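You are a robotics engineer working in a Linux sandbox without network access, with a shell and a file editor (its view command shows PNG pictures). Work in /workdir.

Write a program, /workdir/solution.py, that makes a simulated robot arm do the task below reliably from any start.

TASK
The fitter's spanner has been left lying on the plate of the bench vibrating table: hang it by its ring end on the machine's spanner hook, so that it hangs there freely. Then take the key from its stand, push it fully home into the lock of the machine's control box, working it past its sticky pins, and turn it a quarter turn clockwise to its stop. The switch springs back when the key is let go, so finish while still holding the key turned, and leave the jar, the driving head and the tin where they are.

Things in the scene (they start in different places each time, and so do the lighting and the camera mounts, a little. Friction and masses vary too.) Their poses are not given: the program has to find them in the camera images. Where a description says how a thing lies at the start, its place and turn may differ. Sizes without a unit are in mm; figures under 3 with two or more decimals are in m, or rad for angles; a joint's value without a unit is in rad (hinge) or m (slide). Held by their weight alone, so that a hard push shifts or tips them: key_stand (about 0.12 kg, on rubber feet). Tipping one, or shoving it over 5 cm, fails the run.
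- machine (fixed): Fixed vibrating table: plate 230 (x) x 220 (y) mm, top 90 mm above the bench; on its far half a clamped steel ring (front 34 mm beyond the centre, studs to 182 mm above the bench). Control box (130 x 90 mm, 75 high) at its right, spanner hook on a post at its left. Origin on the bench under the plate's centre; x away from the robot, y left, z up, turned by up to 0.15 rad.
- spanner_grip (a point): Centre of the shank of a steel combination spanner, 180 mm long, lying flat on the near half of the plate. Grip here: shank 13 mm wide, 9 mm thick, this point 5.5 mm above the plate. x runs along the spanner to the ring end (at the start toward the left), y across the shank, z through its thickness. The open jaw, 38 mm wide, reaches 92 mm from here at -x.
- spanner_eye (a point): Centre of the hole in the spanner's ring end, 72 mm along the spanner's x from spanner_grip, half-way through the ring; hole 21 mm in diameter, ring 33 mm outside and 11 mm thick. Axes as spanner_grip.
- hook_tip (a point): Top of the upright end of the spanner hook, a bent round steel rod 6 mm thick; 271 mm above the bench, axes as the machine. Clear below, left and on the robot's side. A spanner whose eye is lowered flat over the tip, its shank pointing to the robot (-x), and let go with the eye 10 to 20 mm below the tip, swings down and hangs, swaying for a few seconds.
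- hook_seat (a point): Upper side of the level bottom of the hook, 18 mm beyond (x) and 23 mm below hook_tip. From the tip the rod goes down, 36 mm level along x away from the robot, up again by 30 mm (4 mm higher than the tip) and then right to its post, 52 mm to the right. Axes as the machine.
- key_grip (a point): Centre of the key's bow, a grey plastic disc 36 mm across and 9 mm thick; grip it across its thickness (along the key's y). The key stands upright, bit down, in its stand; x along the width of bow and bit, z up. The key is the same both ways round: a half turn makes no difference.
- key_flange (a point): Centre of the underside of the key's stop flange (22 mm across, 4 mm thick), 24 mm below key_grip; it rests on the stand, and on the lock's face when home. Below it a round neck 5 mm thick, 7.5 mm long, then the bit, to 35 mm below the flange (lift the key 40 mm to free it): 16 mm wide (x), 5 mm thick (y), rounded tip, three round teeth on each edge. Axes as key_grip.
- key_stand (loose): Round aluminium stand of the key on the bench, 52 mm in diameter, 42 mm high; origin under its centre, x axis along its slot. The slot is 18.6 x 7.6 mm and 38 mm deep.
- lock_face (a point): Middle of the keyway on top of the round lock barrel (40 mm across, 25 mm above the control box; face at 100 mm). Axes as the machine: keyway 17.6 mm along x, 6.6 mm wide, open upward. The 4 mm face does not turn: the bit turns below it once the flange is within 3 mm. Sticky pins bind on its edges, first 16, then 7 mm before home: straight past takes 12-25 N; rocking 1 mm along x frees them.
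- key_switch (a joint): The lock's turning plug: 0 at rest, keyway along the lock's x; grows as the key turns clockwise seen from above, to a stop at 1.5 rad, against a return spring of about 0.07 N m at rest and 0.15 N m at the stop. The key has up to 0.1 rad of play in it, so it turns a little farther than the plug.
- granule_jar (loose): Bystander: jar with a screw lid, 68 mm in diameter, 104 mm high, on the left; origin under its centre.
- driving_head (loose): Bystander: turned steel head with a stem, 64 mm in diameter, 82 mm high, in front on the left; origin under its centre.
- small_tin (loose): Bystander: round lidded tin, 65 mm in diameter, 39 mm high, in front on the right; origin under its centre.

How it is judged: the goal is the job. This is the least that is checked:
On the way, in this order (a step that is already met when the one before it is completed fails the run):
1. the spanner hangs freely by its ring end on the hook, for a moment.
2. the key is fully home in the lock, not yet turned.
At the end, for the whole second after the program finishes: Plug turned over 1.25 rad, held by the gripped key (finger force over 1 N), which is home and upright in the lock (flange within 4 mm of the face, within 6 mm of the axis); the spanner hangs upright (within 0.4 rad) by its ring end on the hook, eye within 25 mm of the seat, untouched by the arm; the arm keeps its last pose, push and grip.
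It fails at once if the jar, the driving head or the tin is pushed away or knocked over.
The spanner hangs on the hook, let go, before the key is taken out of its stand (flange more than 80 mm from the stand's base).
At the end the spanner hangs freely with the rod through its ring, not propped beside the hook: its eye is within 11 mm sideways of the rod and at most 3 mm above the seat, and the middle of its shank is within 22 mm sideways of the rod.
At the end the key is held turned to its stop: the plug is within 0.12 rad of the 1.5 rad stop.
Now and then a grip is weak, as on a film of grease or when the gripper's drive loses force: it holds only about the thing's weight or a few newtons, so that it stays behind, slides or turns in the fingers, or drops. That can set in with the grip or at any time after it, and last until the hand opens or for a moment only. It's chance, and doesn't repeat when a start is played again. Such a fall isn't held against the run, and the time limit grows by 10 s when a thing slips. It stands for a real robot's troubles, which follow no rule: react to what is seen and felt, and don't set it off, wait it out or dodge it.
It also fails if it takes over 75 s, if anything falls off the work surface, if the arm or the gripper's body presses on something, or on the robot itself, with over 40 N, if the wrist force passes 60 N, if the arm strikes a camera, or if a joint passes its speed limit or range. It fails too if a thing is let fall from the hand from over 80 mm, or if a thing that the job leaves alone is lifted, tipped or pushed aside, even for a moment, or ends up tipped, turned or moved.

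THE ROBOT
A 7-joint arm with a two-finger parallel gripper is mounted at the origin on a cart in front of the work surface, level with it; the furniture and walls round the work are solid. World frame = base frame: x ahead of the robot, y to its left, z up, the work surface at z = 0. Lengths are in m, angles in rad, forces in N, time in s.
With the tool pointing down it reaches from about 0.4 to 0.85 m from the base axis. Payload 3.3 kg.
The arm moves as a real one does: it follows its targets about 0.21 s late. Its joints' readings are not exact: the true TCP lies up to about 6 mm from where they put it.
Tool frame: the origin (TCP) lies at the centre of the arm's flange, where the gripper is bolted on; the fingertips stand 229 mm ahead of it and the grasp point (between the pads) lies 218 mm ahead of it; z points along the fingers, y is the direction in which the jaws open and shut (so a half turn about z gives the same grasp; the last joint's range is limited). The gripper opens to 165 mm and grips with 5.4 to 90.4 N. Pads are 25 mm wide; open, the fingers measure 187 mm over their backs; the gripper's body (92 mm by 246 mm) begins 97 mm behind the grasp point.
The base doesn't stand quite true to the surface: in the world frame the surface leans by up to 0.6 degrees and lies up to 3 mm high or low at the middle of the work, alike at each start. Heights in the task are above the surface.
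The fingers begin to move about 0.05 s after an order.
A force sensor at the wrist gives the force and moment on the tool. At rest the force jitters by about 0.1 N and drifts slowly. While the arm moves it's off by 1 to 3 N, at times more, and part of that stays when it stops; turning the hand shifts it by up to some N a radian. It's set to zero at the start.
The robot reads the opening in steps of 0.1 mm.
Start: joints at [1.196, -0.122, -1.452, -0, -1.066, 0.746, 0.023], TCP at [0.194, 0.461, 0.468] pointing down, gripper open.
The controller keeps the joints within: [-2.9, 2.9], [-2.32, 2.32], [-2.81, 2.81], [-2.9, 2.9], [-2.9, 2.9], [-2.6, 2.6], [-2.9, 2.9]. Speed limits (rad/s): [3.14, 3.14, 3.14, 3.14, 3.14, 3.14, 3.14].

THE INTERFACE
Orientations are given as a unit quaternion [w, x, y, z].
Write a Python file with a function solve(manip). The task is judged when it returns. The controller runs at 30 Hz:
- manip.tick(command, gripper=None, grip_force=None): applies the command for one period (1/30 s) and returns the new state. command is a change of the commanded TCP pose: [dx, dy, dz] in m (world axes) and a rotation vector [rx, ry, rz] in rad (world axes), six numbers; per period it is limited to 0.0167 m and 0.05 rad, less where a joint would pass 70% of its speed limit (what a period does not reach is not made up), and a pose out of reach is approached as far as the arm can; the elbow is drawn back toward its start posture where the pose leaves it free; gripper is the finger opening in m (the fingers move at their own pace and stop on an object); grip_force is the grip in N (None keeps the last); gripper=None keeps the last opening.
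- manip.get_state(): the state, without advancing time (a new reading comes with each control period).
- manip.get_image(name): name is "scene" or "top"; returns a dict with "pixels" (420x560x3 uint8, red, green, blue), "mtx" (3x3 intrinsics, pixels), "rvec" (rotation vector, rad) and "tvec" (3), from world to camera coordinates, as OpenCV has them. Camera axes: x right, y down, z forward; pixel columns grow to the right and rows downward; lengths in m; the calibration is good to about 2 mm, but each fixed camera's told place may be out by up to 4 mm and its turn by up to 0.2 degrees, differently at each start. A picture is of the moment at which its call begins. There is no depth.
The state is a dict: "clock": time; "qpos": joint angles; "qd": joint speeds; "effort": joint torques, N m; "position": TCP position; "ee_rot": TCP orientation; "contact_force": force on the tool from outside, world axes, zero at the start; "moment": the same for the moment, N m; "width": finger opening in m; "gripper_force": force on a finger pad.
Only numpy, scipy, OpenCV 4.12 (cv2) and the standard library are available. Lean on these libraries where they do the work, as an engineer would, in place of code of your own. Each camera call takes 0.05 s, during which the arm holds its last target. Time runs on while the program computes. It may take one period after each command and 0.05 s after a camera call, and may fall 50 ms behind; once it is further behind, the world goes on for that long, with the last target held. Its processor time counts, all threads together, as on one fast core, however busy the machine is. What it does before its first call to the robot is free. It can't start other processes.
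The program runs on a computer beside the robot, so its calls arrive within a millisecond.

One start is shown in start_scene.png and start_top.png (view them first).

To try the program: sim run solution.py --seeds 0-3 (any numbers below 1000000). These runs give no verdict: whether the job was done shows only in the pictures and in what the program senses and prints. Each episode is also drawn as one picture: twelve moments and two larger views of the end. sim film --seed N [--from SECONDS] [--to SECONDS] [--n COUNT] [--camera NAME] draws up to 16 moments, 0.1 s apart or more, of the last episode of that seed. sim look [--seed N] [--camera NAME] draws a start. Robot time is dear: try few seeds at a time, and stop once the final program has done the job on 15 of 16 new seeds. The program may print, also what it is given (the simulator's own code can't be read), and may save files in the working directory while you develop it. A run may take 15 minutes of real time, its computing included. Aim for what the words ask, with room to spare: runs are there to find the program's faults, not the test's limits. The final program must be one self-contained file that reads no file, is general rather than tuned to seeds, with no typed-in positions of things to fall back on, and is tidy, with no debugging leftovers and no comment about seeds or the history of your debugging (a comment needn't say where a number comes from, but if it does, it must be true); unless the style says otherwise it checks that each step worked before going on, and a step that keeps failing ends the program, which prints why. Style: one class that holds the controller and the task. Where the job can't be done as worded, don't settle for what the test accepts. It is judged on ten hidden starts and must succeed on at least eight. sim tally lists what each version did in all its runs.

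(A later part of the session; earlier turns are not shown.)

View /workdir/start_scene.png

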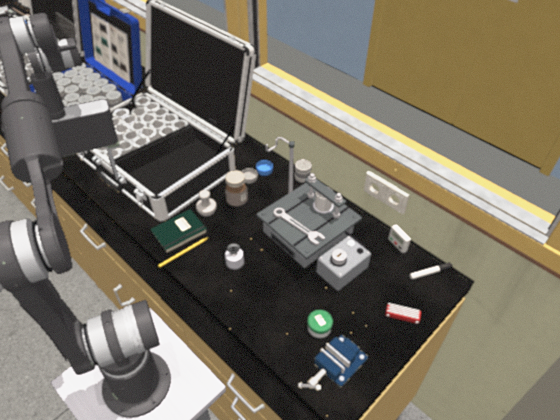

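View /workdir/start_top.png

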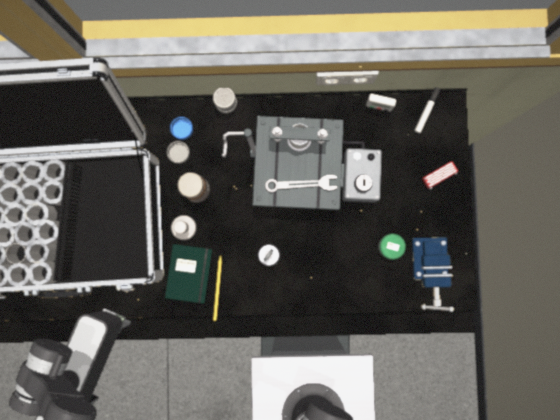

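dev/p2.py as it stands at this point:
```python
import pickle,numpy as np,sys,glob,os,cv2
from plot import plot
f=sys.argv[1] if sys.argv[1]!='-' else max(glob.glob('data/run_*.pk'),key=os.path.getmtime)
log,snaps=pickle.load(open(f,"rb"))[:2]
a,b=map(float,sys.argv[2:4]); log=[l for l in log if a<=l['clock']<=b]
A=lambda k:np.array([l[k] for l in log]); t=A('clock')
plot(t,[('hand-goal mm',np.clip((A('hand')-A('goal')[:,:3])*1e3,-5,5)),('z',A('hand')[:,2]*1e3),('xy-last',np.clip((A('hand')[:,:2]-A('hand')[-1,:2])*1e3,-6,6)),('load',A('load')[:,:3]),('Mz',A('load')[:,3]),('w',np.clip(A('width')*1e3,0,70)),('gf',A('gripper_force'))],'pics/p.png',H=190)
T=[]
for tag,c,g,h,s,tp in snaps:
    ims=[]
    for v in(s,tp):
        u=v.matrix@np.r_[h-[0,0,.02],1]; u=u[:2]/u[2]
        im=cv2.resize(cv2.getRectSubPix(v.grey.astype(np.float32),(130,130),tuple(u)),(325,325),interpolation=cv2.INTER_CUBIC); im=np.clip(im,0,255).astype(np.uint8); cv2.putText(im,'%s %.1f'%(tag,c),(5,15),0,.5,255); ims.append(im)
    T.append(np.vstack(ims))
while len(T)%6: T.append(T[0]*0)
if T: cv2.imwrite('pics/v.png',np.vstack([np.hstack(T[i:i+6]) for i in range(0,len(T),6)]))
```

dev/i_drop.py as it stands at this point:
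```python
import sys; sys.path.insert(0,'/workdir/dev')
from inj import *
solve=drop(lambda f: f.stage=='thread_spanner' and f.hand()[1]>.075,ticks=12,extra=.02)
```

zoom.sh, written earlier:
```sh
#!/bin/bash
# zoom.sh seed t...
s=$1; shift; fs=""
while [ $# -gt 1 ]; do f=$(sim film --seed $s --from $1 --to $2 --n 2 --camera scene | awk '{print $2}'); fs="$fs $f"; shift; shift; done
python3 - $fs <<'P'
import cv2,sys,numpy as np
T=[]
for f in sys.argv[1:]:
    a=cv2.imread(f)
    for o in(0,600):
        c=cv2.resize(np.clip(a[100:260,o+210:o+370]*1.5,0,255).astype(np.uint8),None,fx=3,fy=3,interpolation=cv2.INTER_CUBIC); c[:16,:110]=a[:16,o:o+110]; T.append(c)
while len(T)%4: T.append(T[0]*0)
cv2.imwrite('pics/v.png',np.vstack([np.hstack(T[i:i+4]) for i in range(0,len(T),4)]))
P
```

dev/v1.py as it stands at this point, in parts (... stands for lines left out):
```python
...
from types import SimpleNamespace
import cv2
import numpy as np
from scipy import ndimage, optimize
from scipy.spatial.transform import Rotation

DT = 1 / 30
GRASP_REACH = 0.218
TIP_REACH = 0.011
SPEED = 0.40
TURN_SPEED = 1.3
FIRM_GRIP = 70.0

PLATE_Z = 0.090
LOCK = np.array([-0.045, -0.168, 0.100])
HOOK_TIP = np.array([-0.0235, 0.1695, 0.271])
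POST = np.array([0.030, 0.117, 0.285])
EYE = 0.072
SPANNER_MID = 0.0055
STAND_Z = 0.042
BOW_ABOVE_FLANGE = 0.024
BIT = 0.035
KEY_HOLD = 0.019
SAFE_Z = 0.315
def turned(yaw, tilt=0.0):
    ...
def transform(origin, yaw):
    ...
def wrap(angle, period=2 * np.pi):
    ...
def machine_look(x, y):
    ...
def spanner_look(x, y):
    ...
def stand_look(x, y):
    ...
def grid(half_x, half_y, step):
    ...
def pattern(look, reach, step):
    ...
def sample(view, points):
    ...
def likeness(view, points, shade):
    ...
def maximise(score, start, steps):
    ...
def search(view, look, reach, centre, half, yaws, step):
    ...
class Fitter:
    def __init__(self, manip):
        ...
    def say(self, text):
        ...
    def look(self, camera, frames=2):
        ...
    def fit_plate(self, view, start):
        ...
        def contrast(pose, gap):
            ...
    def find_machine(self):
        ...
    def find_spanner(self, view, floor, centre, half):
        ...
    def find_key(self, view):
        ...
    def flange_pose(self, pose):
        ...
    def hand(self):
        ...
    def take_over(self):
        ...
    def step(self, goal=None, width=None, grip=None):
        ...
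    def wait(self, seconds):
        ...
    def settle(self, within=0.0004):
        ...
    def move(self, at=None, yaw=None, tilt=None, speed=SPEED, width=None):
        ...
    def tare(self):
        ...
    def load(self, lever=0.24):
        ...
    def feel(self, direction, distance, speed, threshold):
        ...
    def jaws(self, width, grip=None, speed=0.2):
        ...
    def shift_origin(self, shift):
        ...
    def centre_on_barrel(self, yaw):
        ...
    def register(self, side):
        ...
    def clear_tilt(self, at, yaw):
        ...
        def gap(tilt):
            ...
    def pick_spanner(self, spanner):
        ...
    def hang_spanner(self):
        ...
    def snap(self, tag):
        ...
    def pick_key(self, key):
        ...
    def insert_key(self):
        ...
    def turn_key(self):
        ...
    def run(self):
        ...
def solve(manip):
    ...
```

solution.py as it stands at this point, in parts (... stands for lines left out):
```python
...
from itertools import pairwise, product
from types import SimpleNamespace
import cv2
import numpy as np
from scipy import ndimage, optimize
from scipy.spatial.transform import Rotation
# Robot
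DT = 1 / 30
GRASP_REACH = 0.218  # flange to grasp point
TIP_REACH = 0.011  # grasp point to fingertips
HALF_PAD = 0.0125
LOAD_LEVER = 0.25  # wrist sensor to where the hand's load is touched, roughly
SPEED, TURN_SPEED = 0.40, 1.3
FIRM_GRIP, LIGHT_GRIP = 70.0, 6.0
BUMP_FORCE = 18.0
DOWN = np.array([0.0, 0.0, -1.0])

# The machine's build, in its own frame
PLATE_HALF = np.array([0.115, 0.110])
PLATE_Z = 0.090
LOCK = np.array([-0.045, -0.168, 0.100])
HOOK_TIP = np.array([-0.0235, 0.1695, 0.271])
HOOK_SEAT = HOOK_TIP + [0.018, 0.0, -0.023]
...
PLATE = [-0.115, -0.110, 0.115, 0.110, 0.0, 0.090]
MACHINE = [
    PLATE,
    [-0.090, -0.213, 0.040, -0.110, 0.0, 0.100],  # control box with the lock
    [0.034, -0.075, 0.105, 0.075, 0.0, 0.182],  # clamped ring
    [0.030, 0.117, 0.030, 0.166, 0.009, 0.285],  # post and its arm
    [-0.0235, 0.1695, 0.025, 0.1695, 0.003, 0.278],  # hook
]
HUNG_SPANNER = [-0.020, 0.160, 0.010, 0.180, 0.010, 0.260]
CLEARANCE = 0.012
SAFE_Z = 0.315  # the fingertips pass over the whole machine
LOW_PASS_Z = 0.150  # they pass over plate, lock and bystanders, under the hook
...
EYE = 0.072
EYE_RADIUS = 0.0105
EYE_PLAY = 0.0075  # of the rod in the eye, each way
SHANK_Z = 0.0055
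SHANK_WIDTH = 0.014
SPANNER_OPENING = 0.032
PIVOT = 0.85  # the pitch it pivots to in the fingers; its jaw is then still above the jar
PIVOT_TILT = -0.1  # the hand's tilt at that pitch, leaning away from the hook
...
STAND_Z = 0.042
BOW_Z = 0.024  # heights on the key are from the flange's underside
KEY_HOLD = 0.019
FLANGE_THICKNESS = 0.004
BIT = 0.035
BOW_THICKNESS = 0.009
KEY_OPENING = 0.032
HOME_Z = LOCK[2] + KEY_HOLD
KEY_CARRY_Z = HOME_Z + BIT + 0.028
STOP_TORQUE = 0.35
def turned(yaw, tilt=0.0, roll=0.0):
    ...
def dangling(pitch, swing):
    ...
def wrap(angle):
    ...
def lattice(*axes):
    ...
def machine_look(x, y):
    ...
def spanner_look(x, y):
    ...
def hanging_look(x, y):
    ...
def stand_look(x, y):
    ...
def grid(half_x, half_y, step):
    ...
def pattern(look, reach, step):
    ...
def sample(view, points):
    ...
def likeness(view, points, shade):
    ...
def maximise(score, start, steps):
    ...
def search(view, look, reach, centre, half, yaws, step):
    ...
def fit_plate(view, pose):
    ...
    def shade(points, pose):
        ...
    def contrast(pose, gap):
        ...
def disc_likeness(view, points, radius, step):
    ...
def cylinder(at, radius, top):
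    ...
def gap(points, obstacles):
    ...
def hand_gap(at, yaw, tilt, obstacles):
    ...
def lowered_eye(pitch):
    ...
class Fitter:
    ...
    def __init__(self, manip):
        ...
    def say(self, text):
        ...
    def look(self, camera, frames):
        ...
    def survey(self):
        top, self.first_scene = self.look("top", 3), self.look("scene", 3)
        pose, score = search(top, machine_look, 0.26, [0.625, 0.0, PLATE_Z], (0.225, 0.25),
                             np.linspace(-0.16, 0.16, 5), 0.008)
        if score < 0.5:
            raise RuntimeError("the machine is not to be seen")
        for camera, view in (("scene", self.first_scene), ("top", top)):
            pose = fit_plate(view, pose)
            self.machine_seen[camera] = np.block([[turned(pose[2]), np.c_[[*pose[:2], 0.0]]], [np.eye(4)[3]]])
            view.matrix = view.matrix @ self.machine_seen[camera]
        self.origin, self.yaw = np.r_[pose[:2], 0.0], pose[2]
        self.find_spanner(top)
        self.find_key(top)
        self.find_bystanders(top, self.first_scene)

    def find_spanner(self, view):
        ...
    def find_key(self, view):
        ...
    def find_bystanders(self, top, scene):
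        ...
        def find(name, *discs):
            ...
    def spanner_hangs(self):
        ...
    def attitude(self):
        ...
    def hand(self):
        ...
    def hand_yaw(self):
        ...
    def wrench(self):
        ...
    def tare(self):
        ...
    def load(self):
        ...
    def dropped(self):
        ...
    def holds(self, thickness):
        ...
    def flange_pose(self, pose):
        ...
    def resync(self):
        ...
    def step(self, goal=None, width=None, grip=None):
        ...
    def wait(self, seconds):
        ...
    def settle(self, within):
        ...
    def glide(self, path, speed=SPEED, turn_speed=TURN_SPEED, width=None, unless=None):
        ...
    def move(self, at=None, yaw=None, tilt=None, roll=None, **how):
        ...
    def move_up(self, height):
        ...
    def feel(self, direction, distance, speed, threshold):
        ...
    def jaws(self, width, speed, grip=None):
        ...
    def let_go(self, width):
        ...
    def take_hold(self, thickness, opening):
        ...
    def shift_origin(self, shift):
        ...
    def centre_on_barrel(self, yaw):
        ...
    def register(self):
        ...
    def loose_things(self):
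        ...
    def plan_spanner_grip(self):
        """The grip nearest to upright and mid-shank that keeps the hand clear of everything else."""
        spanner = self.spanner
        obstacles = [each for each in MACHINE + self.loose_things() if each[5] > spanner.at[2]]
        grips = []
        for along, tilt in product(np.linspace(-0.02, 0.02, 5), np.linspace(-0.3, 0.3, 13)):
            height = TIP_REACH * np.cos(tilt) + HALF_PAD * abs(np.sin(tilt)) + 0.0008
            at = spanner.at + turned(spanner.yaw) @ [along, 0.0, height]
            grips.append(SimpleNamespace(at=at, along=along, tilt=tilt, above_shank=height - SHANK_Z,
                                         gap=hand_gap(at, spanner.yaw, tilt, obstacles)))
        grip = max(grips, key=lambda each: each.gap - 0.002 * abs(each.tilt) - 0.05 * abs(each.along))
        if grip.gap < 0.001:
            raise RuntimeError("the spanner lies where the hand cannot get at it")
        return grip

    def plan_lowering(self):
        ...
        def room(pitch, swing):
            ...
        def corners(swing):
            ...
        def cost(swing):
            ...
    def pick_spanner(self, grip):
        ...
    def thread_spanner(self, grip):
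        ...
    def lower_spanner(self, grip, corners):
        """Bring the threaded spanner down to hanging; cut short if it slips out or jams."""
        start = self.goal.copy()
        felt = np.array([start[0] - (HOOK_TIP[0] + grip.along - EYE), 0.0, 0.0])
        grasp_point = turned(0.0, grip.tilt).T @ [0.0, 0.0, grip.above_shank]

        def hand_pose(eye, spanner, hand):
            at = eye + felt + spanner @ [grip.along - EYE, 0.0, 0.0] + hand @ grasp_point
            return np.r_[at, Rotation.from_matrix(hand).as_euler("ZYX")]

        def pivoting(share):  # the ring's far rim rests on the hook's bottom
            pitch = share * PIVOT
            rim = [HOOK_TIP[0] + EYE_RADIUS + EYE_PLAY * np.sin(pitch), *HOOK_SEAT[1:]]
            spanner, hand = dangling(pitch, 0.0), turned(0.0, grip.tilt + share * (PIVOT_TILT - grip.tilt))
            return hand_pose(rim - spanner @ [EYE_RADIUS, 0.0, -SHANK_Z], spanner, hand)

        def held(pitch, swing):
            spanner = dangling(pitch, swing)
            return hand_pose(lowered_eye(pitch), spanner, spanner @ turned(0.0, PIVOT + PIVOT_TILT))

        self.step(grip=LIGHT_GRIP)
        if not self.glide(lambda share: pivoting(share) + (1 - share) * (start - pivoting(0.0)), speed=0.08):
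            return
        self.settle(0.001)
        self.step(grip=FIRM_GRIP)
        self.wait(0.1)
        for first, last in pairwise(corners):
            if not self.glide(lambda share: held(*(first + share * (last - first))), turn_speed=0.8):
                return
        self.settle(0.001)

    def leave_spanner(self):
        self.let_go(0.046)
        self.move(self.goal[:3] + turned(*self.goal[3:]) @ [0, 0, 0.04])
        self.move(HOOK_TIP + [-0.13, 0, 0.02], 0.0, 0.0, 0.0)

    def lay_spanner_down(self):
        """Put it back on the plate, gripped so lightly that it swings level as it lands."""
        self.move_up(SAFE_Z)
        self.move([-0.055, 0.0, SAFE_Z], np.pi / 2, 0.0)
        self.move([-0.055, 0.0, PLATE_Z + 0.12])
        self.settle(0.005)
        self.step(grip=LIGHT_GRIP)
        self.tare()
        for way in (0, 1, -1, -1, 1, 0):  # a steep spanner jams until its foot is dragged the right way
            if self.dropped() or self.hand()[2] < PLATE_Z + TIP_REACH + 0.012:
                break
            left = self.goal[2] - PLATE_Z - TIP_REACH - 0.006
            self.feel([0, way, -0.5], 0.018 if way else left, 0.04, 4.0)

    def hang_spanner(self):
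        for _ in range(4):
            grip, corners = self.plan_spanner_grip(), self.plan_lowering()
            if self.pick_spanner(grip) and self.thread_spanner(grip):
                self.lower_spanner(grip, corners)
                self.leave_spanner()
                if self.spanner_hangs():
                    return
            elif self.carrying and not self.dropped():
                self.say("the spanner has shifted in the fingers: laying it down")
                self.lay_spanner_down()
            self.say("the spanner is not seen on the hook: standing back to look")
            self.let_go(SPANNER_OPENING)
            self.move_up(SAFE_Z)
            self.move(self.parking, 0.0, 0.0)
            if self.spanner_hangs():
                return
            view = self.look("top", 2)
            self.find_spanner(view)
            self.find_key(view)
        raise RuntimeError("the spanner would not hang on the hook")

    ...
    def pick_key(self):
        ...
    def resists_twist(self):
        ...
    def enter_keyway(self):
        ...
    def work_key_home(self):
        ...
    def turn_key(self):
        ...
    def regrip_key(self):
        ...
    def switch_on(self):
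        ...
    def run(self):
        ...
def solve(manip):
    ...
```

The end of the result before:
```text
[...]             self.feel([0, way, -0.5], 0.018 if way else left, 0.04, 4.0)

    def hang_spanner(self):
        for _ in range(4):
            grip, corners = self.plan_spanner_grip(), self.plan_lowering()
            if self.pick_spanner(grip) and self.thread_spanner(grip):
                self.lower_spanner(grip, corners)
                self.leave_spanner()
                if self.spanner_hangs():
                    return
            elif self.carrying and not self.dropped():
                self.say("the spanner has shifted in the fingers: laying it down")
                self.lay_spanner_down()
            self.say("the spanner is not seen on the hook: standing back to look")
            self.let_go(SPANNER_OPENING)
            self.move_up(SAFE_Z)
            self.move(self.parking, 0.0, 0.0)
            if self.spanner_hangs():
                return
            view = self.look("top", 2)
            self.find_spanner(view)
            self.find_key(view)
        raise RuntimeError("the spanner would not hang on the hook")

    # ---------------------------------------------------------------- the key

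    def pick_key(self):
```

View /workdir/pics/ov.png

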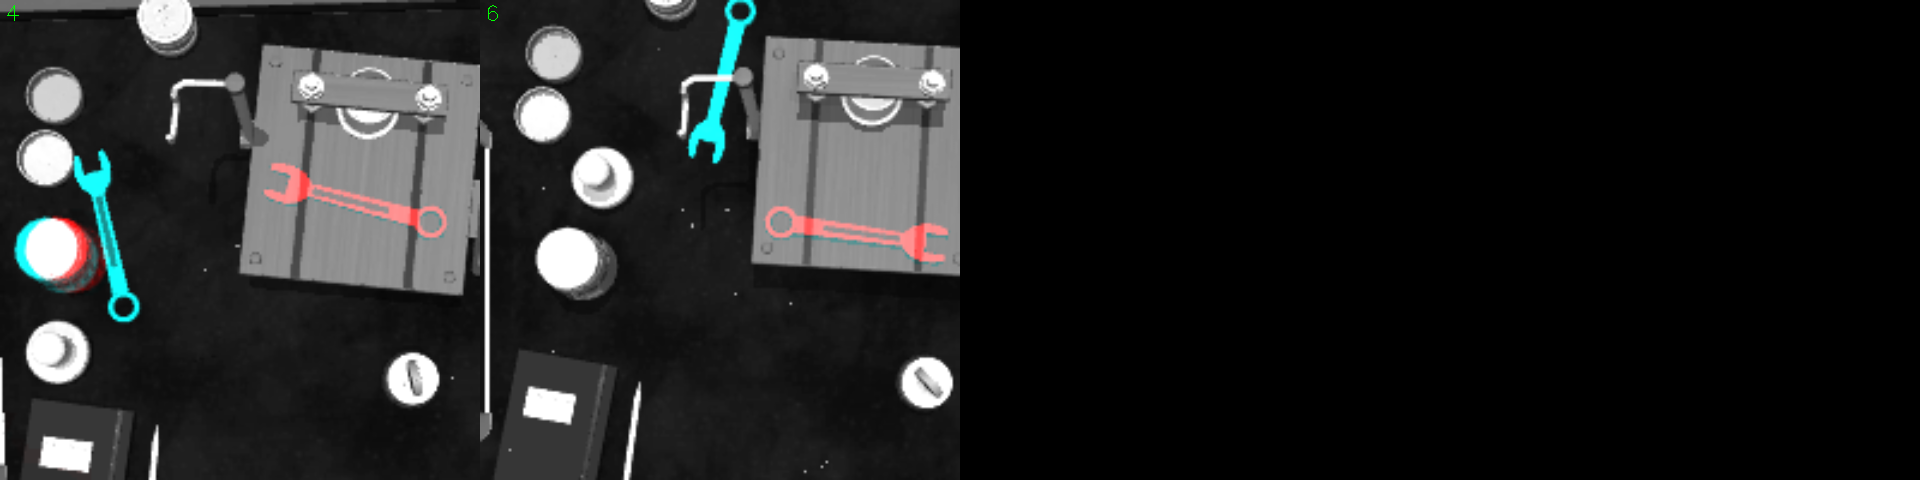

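```bash
cd /workdir; dev/zoom.sh 6 36.5 38.2 39.2 39.9 40.4 41.0 41.6 42.2 42.8 43.1 43.3 43.6; cp pics/v.png pics/z.png; python3 dev/p2.py data/run_3122.pk 35 45
```

View /workdir/pics/z.png

View /workdir/pics/p.png

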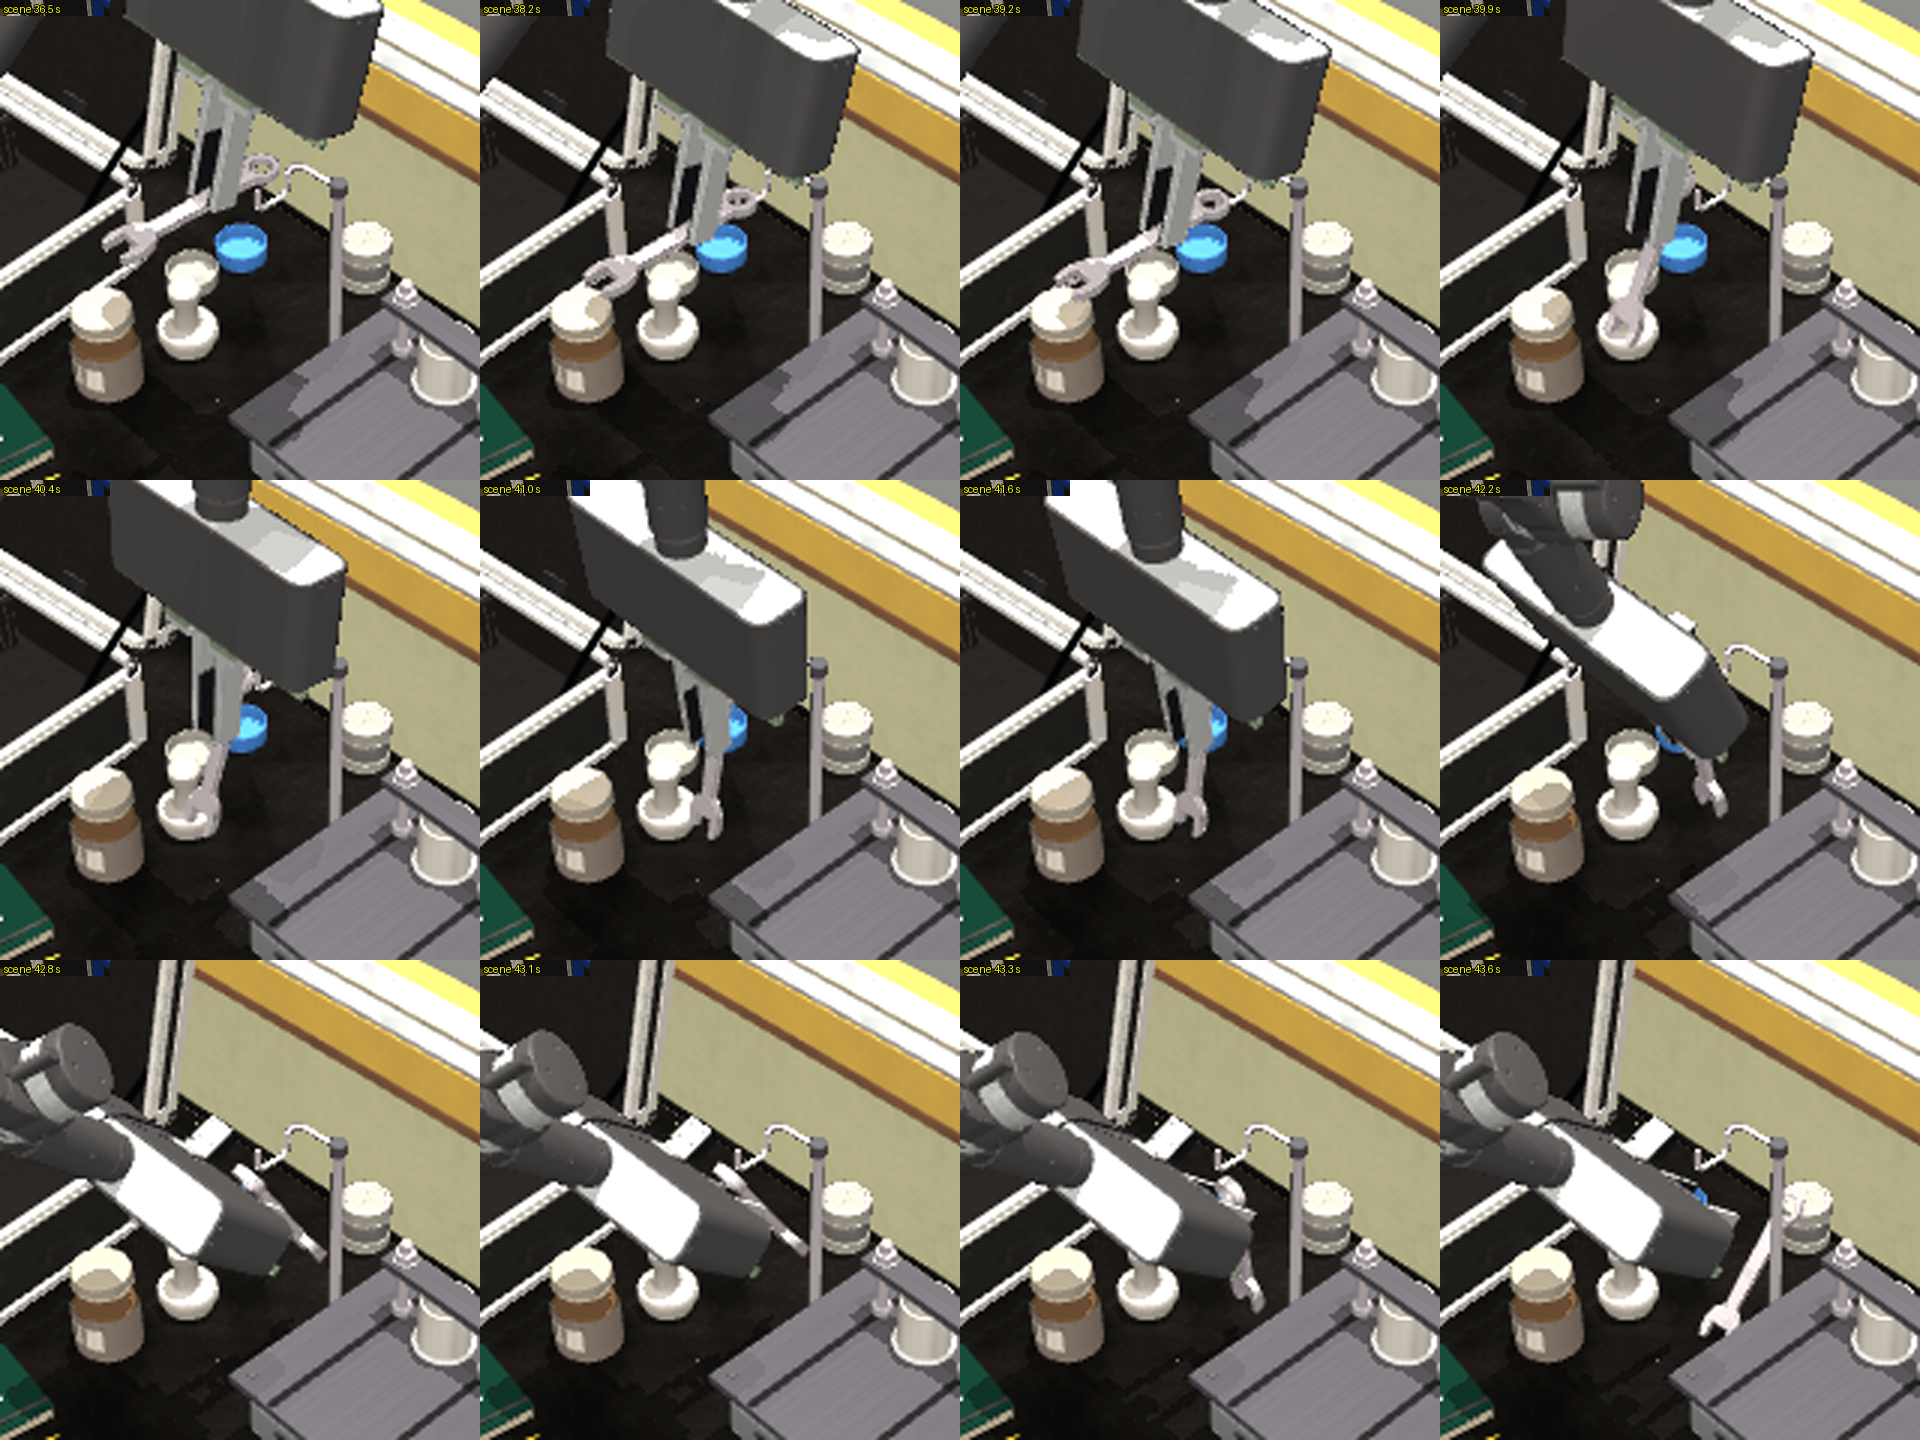

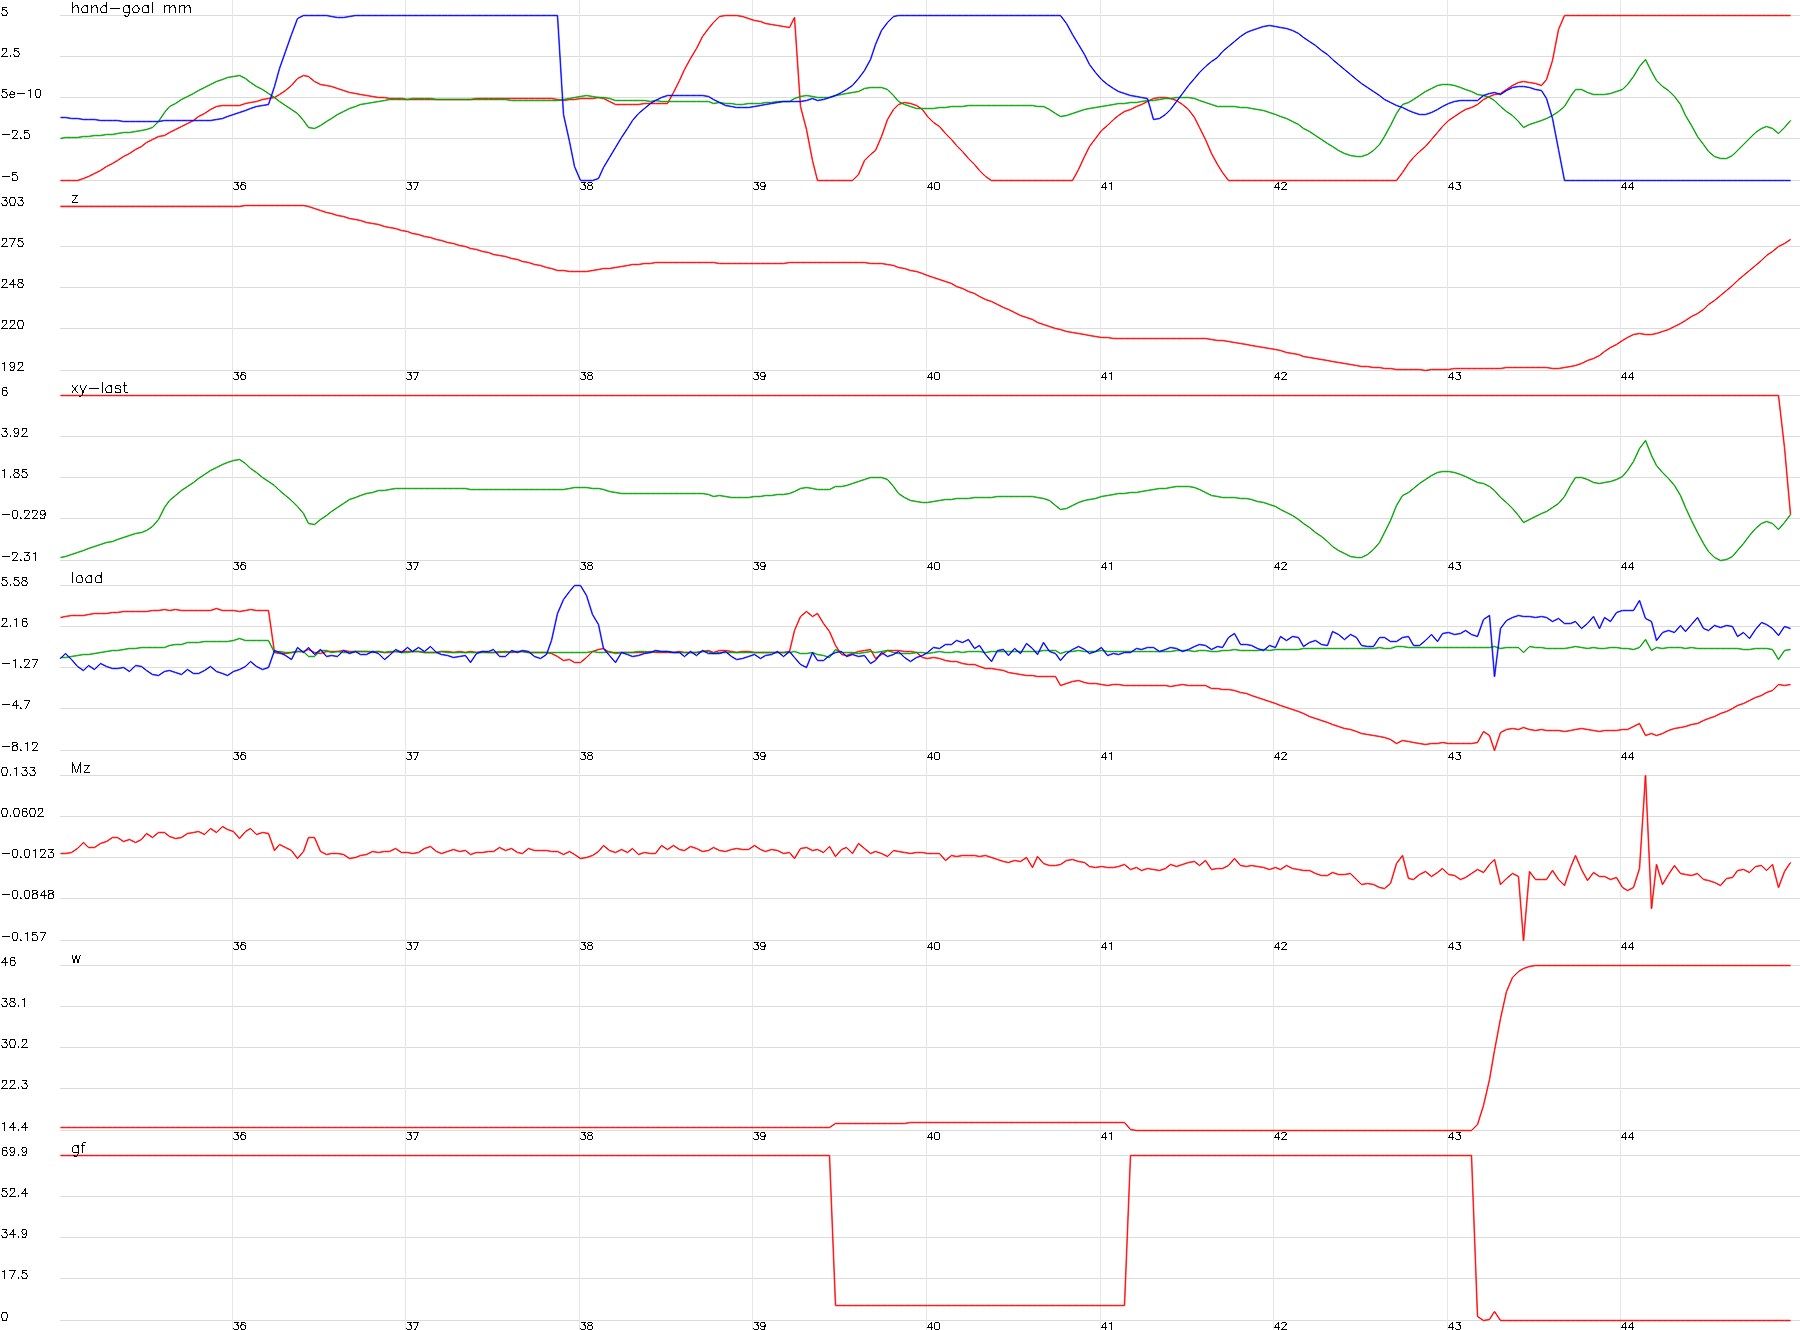

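```bash
cd /workdir; python3 - <<'E'
s=open('solution.py').read()
def rep(a,b):
    global s
    assert s.count(a)==1,(s.count(a),a); s=s.replace(a,b)
rep("FIRM_GRIP, LIGHT_GRIP = 70.0, 6.0\n","""FIRM_GRIP = 70.0
PIVOT_GRIP = 22.0  # a push on its end turns the spanner in the fingers; its own weight does not
LIGHT_GRIP = 6.0
""")
rep('''"""Bring the threaded spanner down to hanging; cut short if it slips out or jams."""''','''"""Bring the threaded spanner down to hanging, and tug down to feel that the hook carries it."""''')
rep('''        self.step(grip=LIGHT_GRIP)
        if not self.glide(lambda share: pivoting(share) + (1 - share) * (start - pivoting(0.0)), speed=0.08):
            return
        self.settle(0.001)
        self.step(grip=FIRM_GRIP)
        self.wait(0.1)
        for first, last in pairwise(corners):
            if not self.glide(lambda share: held(*(first + share * (last - first))), turn_speed=0.8):
                return
        self.settle(0.001)

    def leave_spanner(self):
        self.let_go(0.046)
''','''        self.step(grip=PIVOT_GRIP)
        free = self.glide(lambda share: pivoting(share) + (1 - share) * (start - pivoting(0.0)), speed=0.08)
        self.settle(0.001)
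        self.step(grip=FIRM_GRIP)
        for first, last in pairwise(corners):
            free = free and self.glide(lambda share: held(*(first + share * (last - first))), turn_speed=0.8)
        self.settle(0.001)
        self.tare()
        return self.feel(DOWN, 0.016, 0.015, 1.5)

    def leave_hook(self):
''')
rep('''                self.lower_spanner(grip, corners)
                self.leave_spanner()
                if self.spanner_hangs():
                    return
            elif self.carrying''','''                if self.lower_spanner(grip, corners) or self.dropped():
                    self.let_go(0.046)
                self.leave_hook()
                if not self.carrying and self.spanner_hangs():
                    return
            if self.carrying''')
rep('''            view = self.look("top", 2)
            self.find_spanner(view)
            self.find_key(view)
''','''            self.find_things(self.look("top", 2), self.look("scene", 2))
''')
rep('''        self.find_spanner(top)
        self.find_key(top)
        self.find_bystanders(top, self.first_scene)
''','''        self.find_things(top, self.first_scene)

    def find_things(self, top, scene):
        self.find_spanner(top)
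        self.find_key(top)
        self.find_bystanders(top, scene)
''')
rep("np.linspace(-0.02, 0.02, 5)","np.linspace(-0.03, 0.02, 6)")
open('solution.py','w').write(s)
E
(sim run dev/i_drop.py --seeds 4,6; sim run dev/run.py --seeds 15,47) > o.txt; grep -v -E "printed|drawn|_key|keyway" o.txt | cut -c1-160; sim tally | tail -3; python3 dev/p2.py - 21 35
```

View /workdir/pics/p.png

```text
seed 4: ran (25.98 s, 1.0 s of it while the program computed)
  peaks (forces smoothed over 0.04 s; joint_speed as a share of its limit): {'wrist_N': 12.43, 'joint_speed': 0.4}
      0.0 s    namespace(at=array([-0.03498558, -0.00046349,  0.09      ]), yaw=np.float64(-1.7305737543839426), score=np.float64(0.8895036942184856))
     14.1 s    plan_spanner_grip (np.float64(0.0), np.float64(0.0), 0.012) [ -44.5 -168.6  133.4] load [-0.  -0.  -0.1 -0. ]
     18.6 s    pick_spanner True [-33.3  -0.4 275.2] load [ 0.  -0.   0.4 -0. ]
    INJECT 19.7583 [-0.062  0.077  0.303]
     20.6 s    thread_spanner False [-92.9 158.7 303.2] load [ 0.  -0.1 -0.2 -0. ]
     20.6 s  the spanner is not seen on the hook: standing back to look
     23.7 s    spanner_hangs False [-520.1  373.1  315.3] load [ 0.  -0.3 -0.1 -0. ]
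     23.7 s    namespace(at=array([-0.08362817,  0.26021223,  0.        ]), yaw=np.float64(-2.4468292160446867), score=np.float64(0.7400899347139838))
    Stopped the spanner lies where the hand cannot get at it
    WEAK 19.8 20.3 16 0 thread_spanner
    /workdir/data/run_3315.pk
seed 6: ran (64.96 s, 0.97 s of it while the program computed)
  peaks (forces smoothed over 0.04 s; joint_speed as a share of its limit): {'wrist_N': 15.71, 'joint_speed': 0.56}
      0.0 s    namespace(at=array([-0.07903537,  0.01078668,  0.09      ]), yaw=np.float64(1.4882633854343634), score=np.float64(0.9073289711380607))
     14.2 s    plan_spanner_grip (np.float64(0.0), np.float64(0.0), 0.012) [ -45.  -168.2  132.8] load [ 0.   0.   0.6 -0. ]
     18.6 s    pick_spanner True [-77.   10.8 273. ] load [-0.   0.   0.1  0. ]
    INJECT 19.6083 [-0.087  0.075  0.302]
     20.4 s    thread_spanner False [-96.5 162.5 302.5] load [ 0.  -0.1  0.2  0. ]
     20.4 s  the spanner is not seen on the hook: standing back to look
     23.5 s    spanner_hangs False [-474.8  439.7  314.7] load [-0.  -0.3  0.3  0. ]
     23.5 s    namespace(at=array([-0.04323406,  0.1732612 ,  0.        ]), yaw=np.float64(-2.616267206449896), score=np.float64(0.8419877736936057))
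     23.5 s    plan_spanner_grip (np.float64(0.02), np.float64(0.2), np.float64(0.006)) [-474.8  439.7  314.7] load [-0.  -0.3  0.3  0. ]
     33.0 s    pick_spanner True [-146.6  162.   275.7] load [-0.2 -0.1  0.3  0. ]
     39.4 s    thread_spanner True [-84.4 169.3 264.1] load [ 1.3 -0.4 -0.4 -0. ]
     43.7 s    lower_spanner True [-15.9 169.5 187.1] load [ 1.5 -0.   2.  -0.1]
     46.0 s    spanner_hangs True [-153.7  169.4  290.4] load [ 5.5 -0.3 -0.2  0. ]
     46.0 s  the spanner hangs on the hook
     63.7 s  the key is held at its stop, turned by 1.69 rad with 0.59 N m
    WEAK 19.7 20.2 16 0 thread_spanner
    /workdir/data/run_3316.pk
2 run
seed 15: ran (53.43 s, 0.3 s of it while the program computed)
  peaks (forces smoothed over 0.04 s; joint_speed as a share of its limit): {'wrist_N': 20.34, 'joint_speed': 0.4}
      0.0 s    namespace(at=array([-0.02944537, -0.01218985,  0.09      ]), yaw=np.float64(-1.4646439732534033), score=np.float64(0.9047274697063707))
     14.1 s    plan_spanner_grip (np.float64(0.0), np.float64(0.0), 0.012) [ -44.9 -168.1  132.9] load [ 0.  -0.  -0.8  0. ]
     19.4 s    pick_spanner True [-26.5 -11.4 274. ] load [-0.  -0.  -0.1 -0. ]
     24.6 s    thread_spanner True [-102.6  169.6  262.4] load [1.8 0.2 0.4 0. ]
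     32.1 s    lower_spanner True [-11.  169.8 169. ] load [ 2.3 -0.2  3.  -0.1]
     34.4 s    spanner_hangs True [-153.7  169.3  290.4] load [ 5.7  0.2  1.1 -0. ]
     34.4 s  the spanner hangs on the hook
     37.8 s  the grip on the key has failed: standing it back to grip it afresh
     52.1 s  the key is held at its stop, turned by 1.69 rad with 0.60 N m
    /workdir/data/run_3350.pk
seed 47: ran (49.51 s, 0.31 s of it while the program computed)
  peaks (forces smoothed over 0.04 s; joint_speed as a share of its limit): {'wrist_N': 13.14, 'joint_speed': 0.48}
      0.0 s    namespace(at=array([-0.05010733,  0.01544118,  0.09      ]), yaw=np.float64(2.070931311462618), score=np.float64(0.8914610276656889))
     14.1 s    plan_spanner_grip (np.float64(-0.009999999999999998), np.float64(-0.1), 0.012) [ -44.8 -168.2  133.2] load [-0.  -0.  -0.3 -0. ]
     18.4 s    pick_spanner True [-44.3   5.  273.9] load [ 0.1 -0.2  0.1 -0. ]
     24.6 s    thread_spanner True [-113.7  169.9  263.2] load [1.1 0.2 0.4 0. ]
     29.1 s    lower_spanner True [-12.8 169.4 159.4] load [ 1.7 -0.2  2.  -0.1]
     31.3 s    spanner_hangs True [-153.8  169.3  290.4] load [ 6.1  0.   2.4 -0. ]
     31.3 s  the spanner hangs on the hook
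     48.2 s  the key is held at its stop, turned by 1.68 rad with 0.53 N m
    /workdir/data/run_3351.pk
2 run
version 14, dev/grab.py: 40 runs, on seeds 14-53; peak wrist force 0 N, highest fall 0 mm, largest shift of a thing to be left alone 0 mm
version 15, dev/run.py: 10 runs, on seeds 8,11,15,18,27,32,38,47-48; peak wrist force 20 N, highest fall 1 mm, largest shift of a thing to be left alone 2 mm
The program as it stands hasn't run.
```

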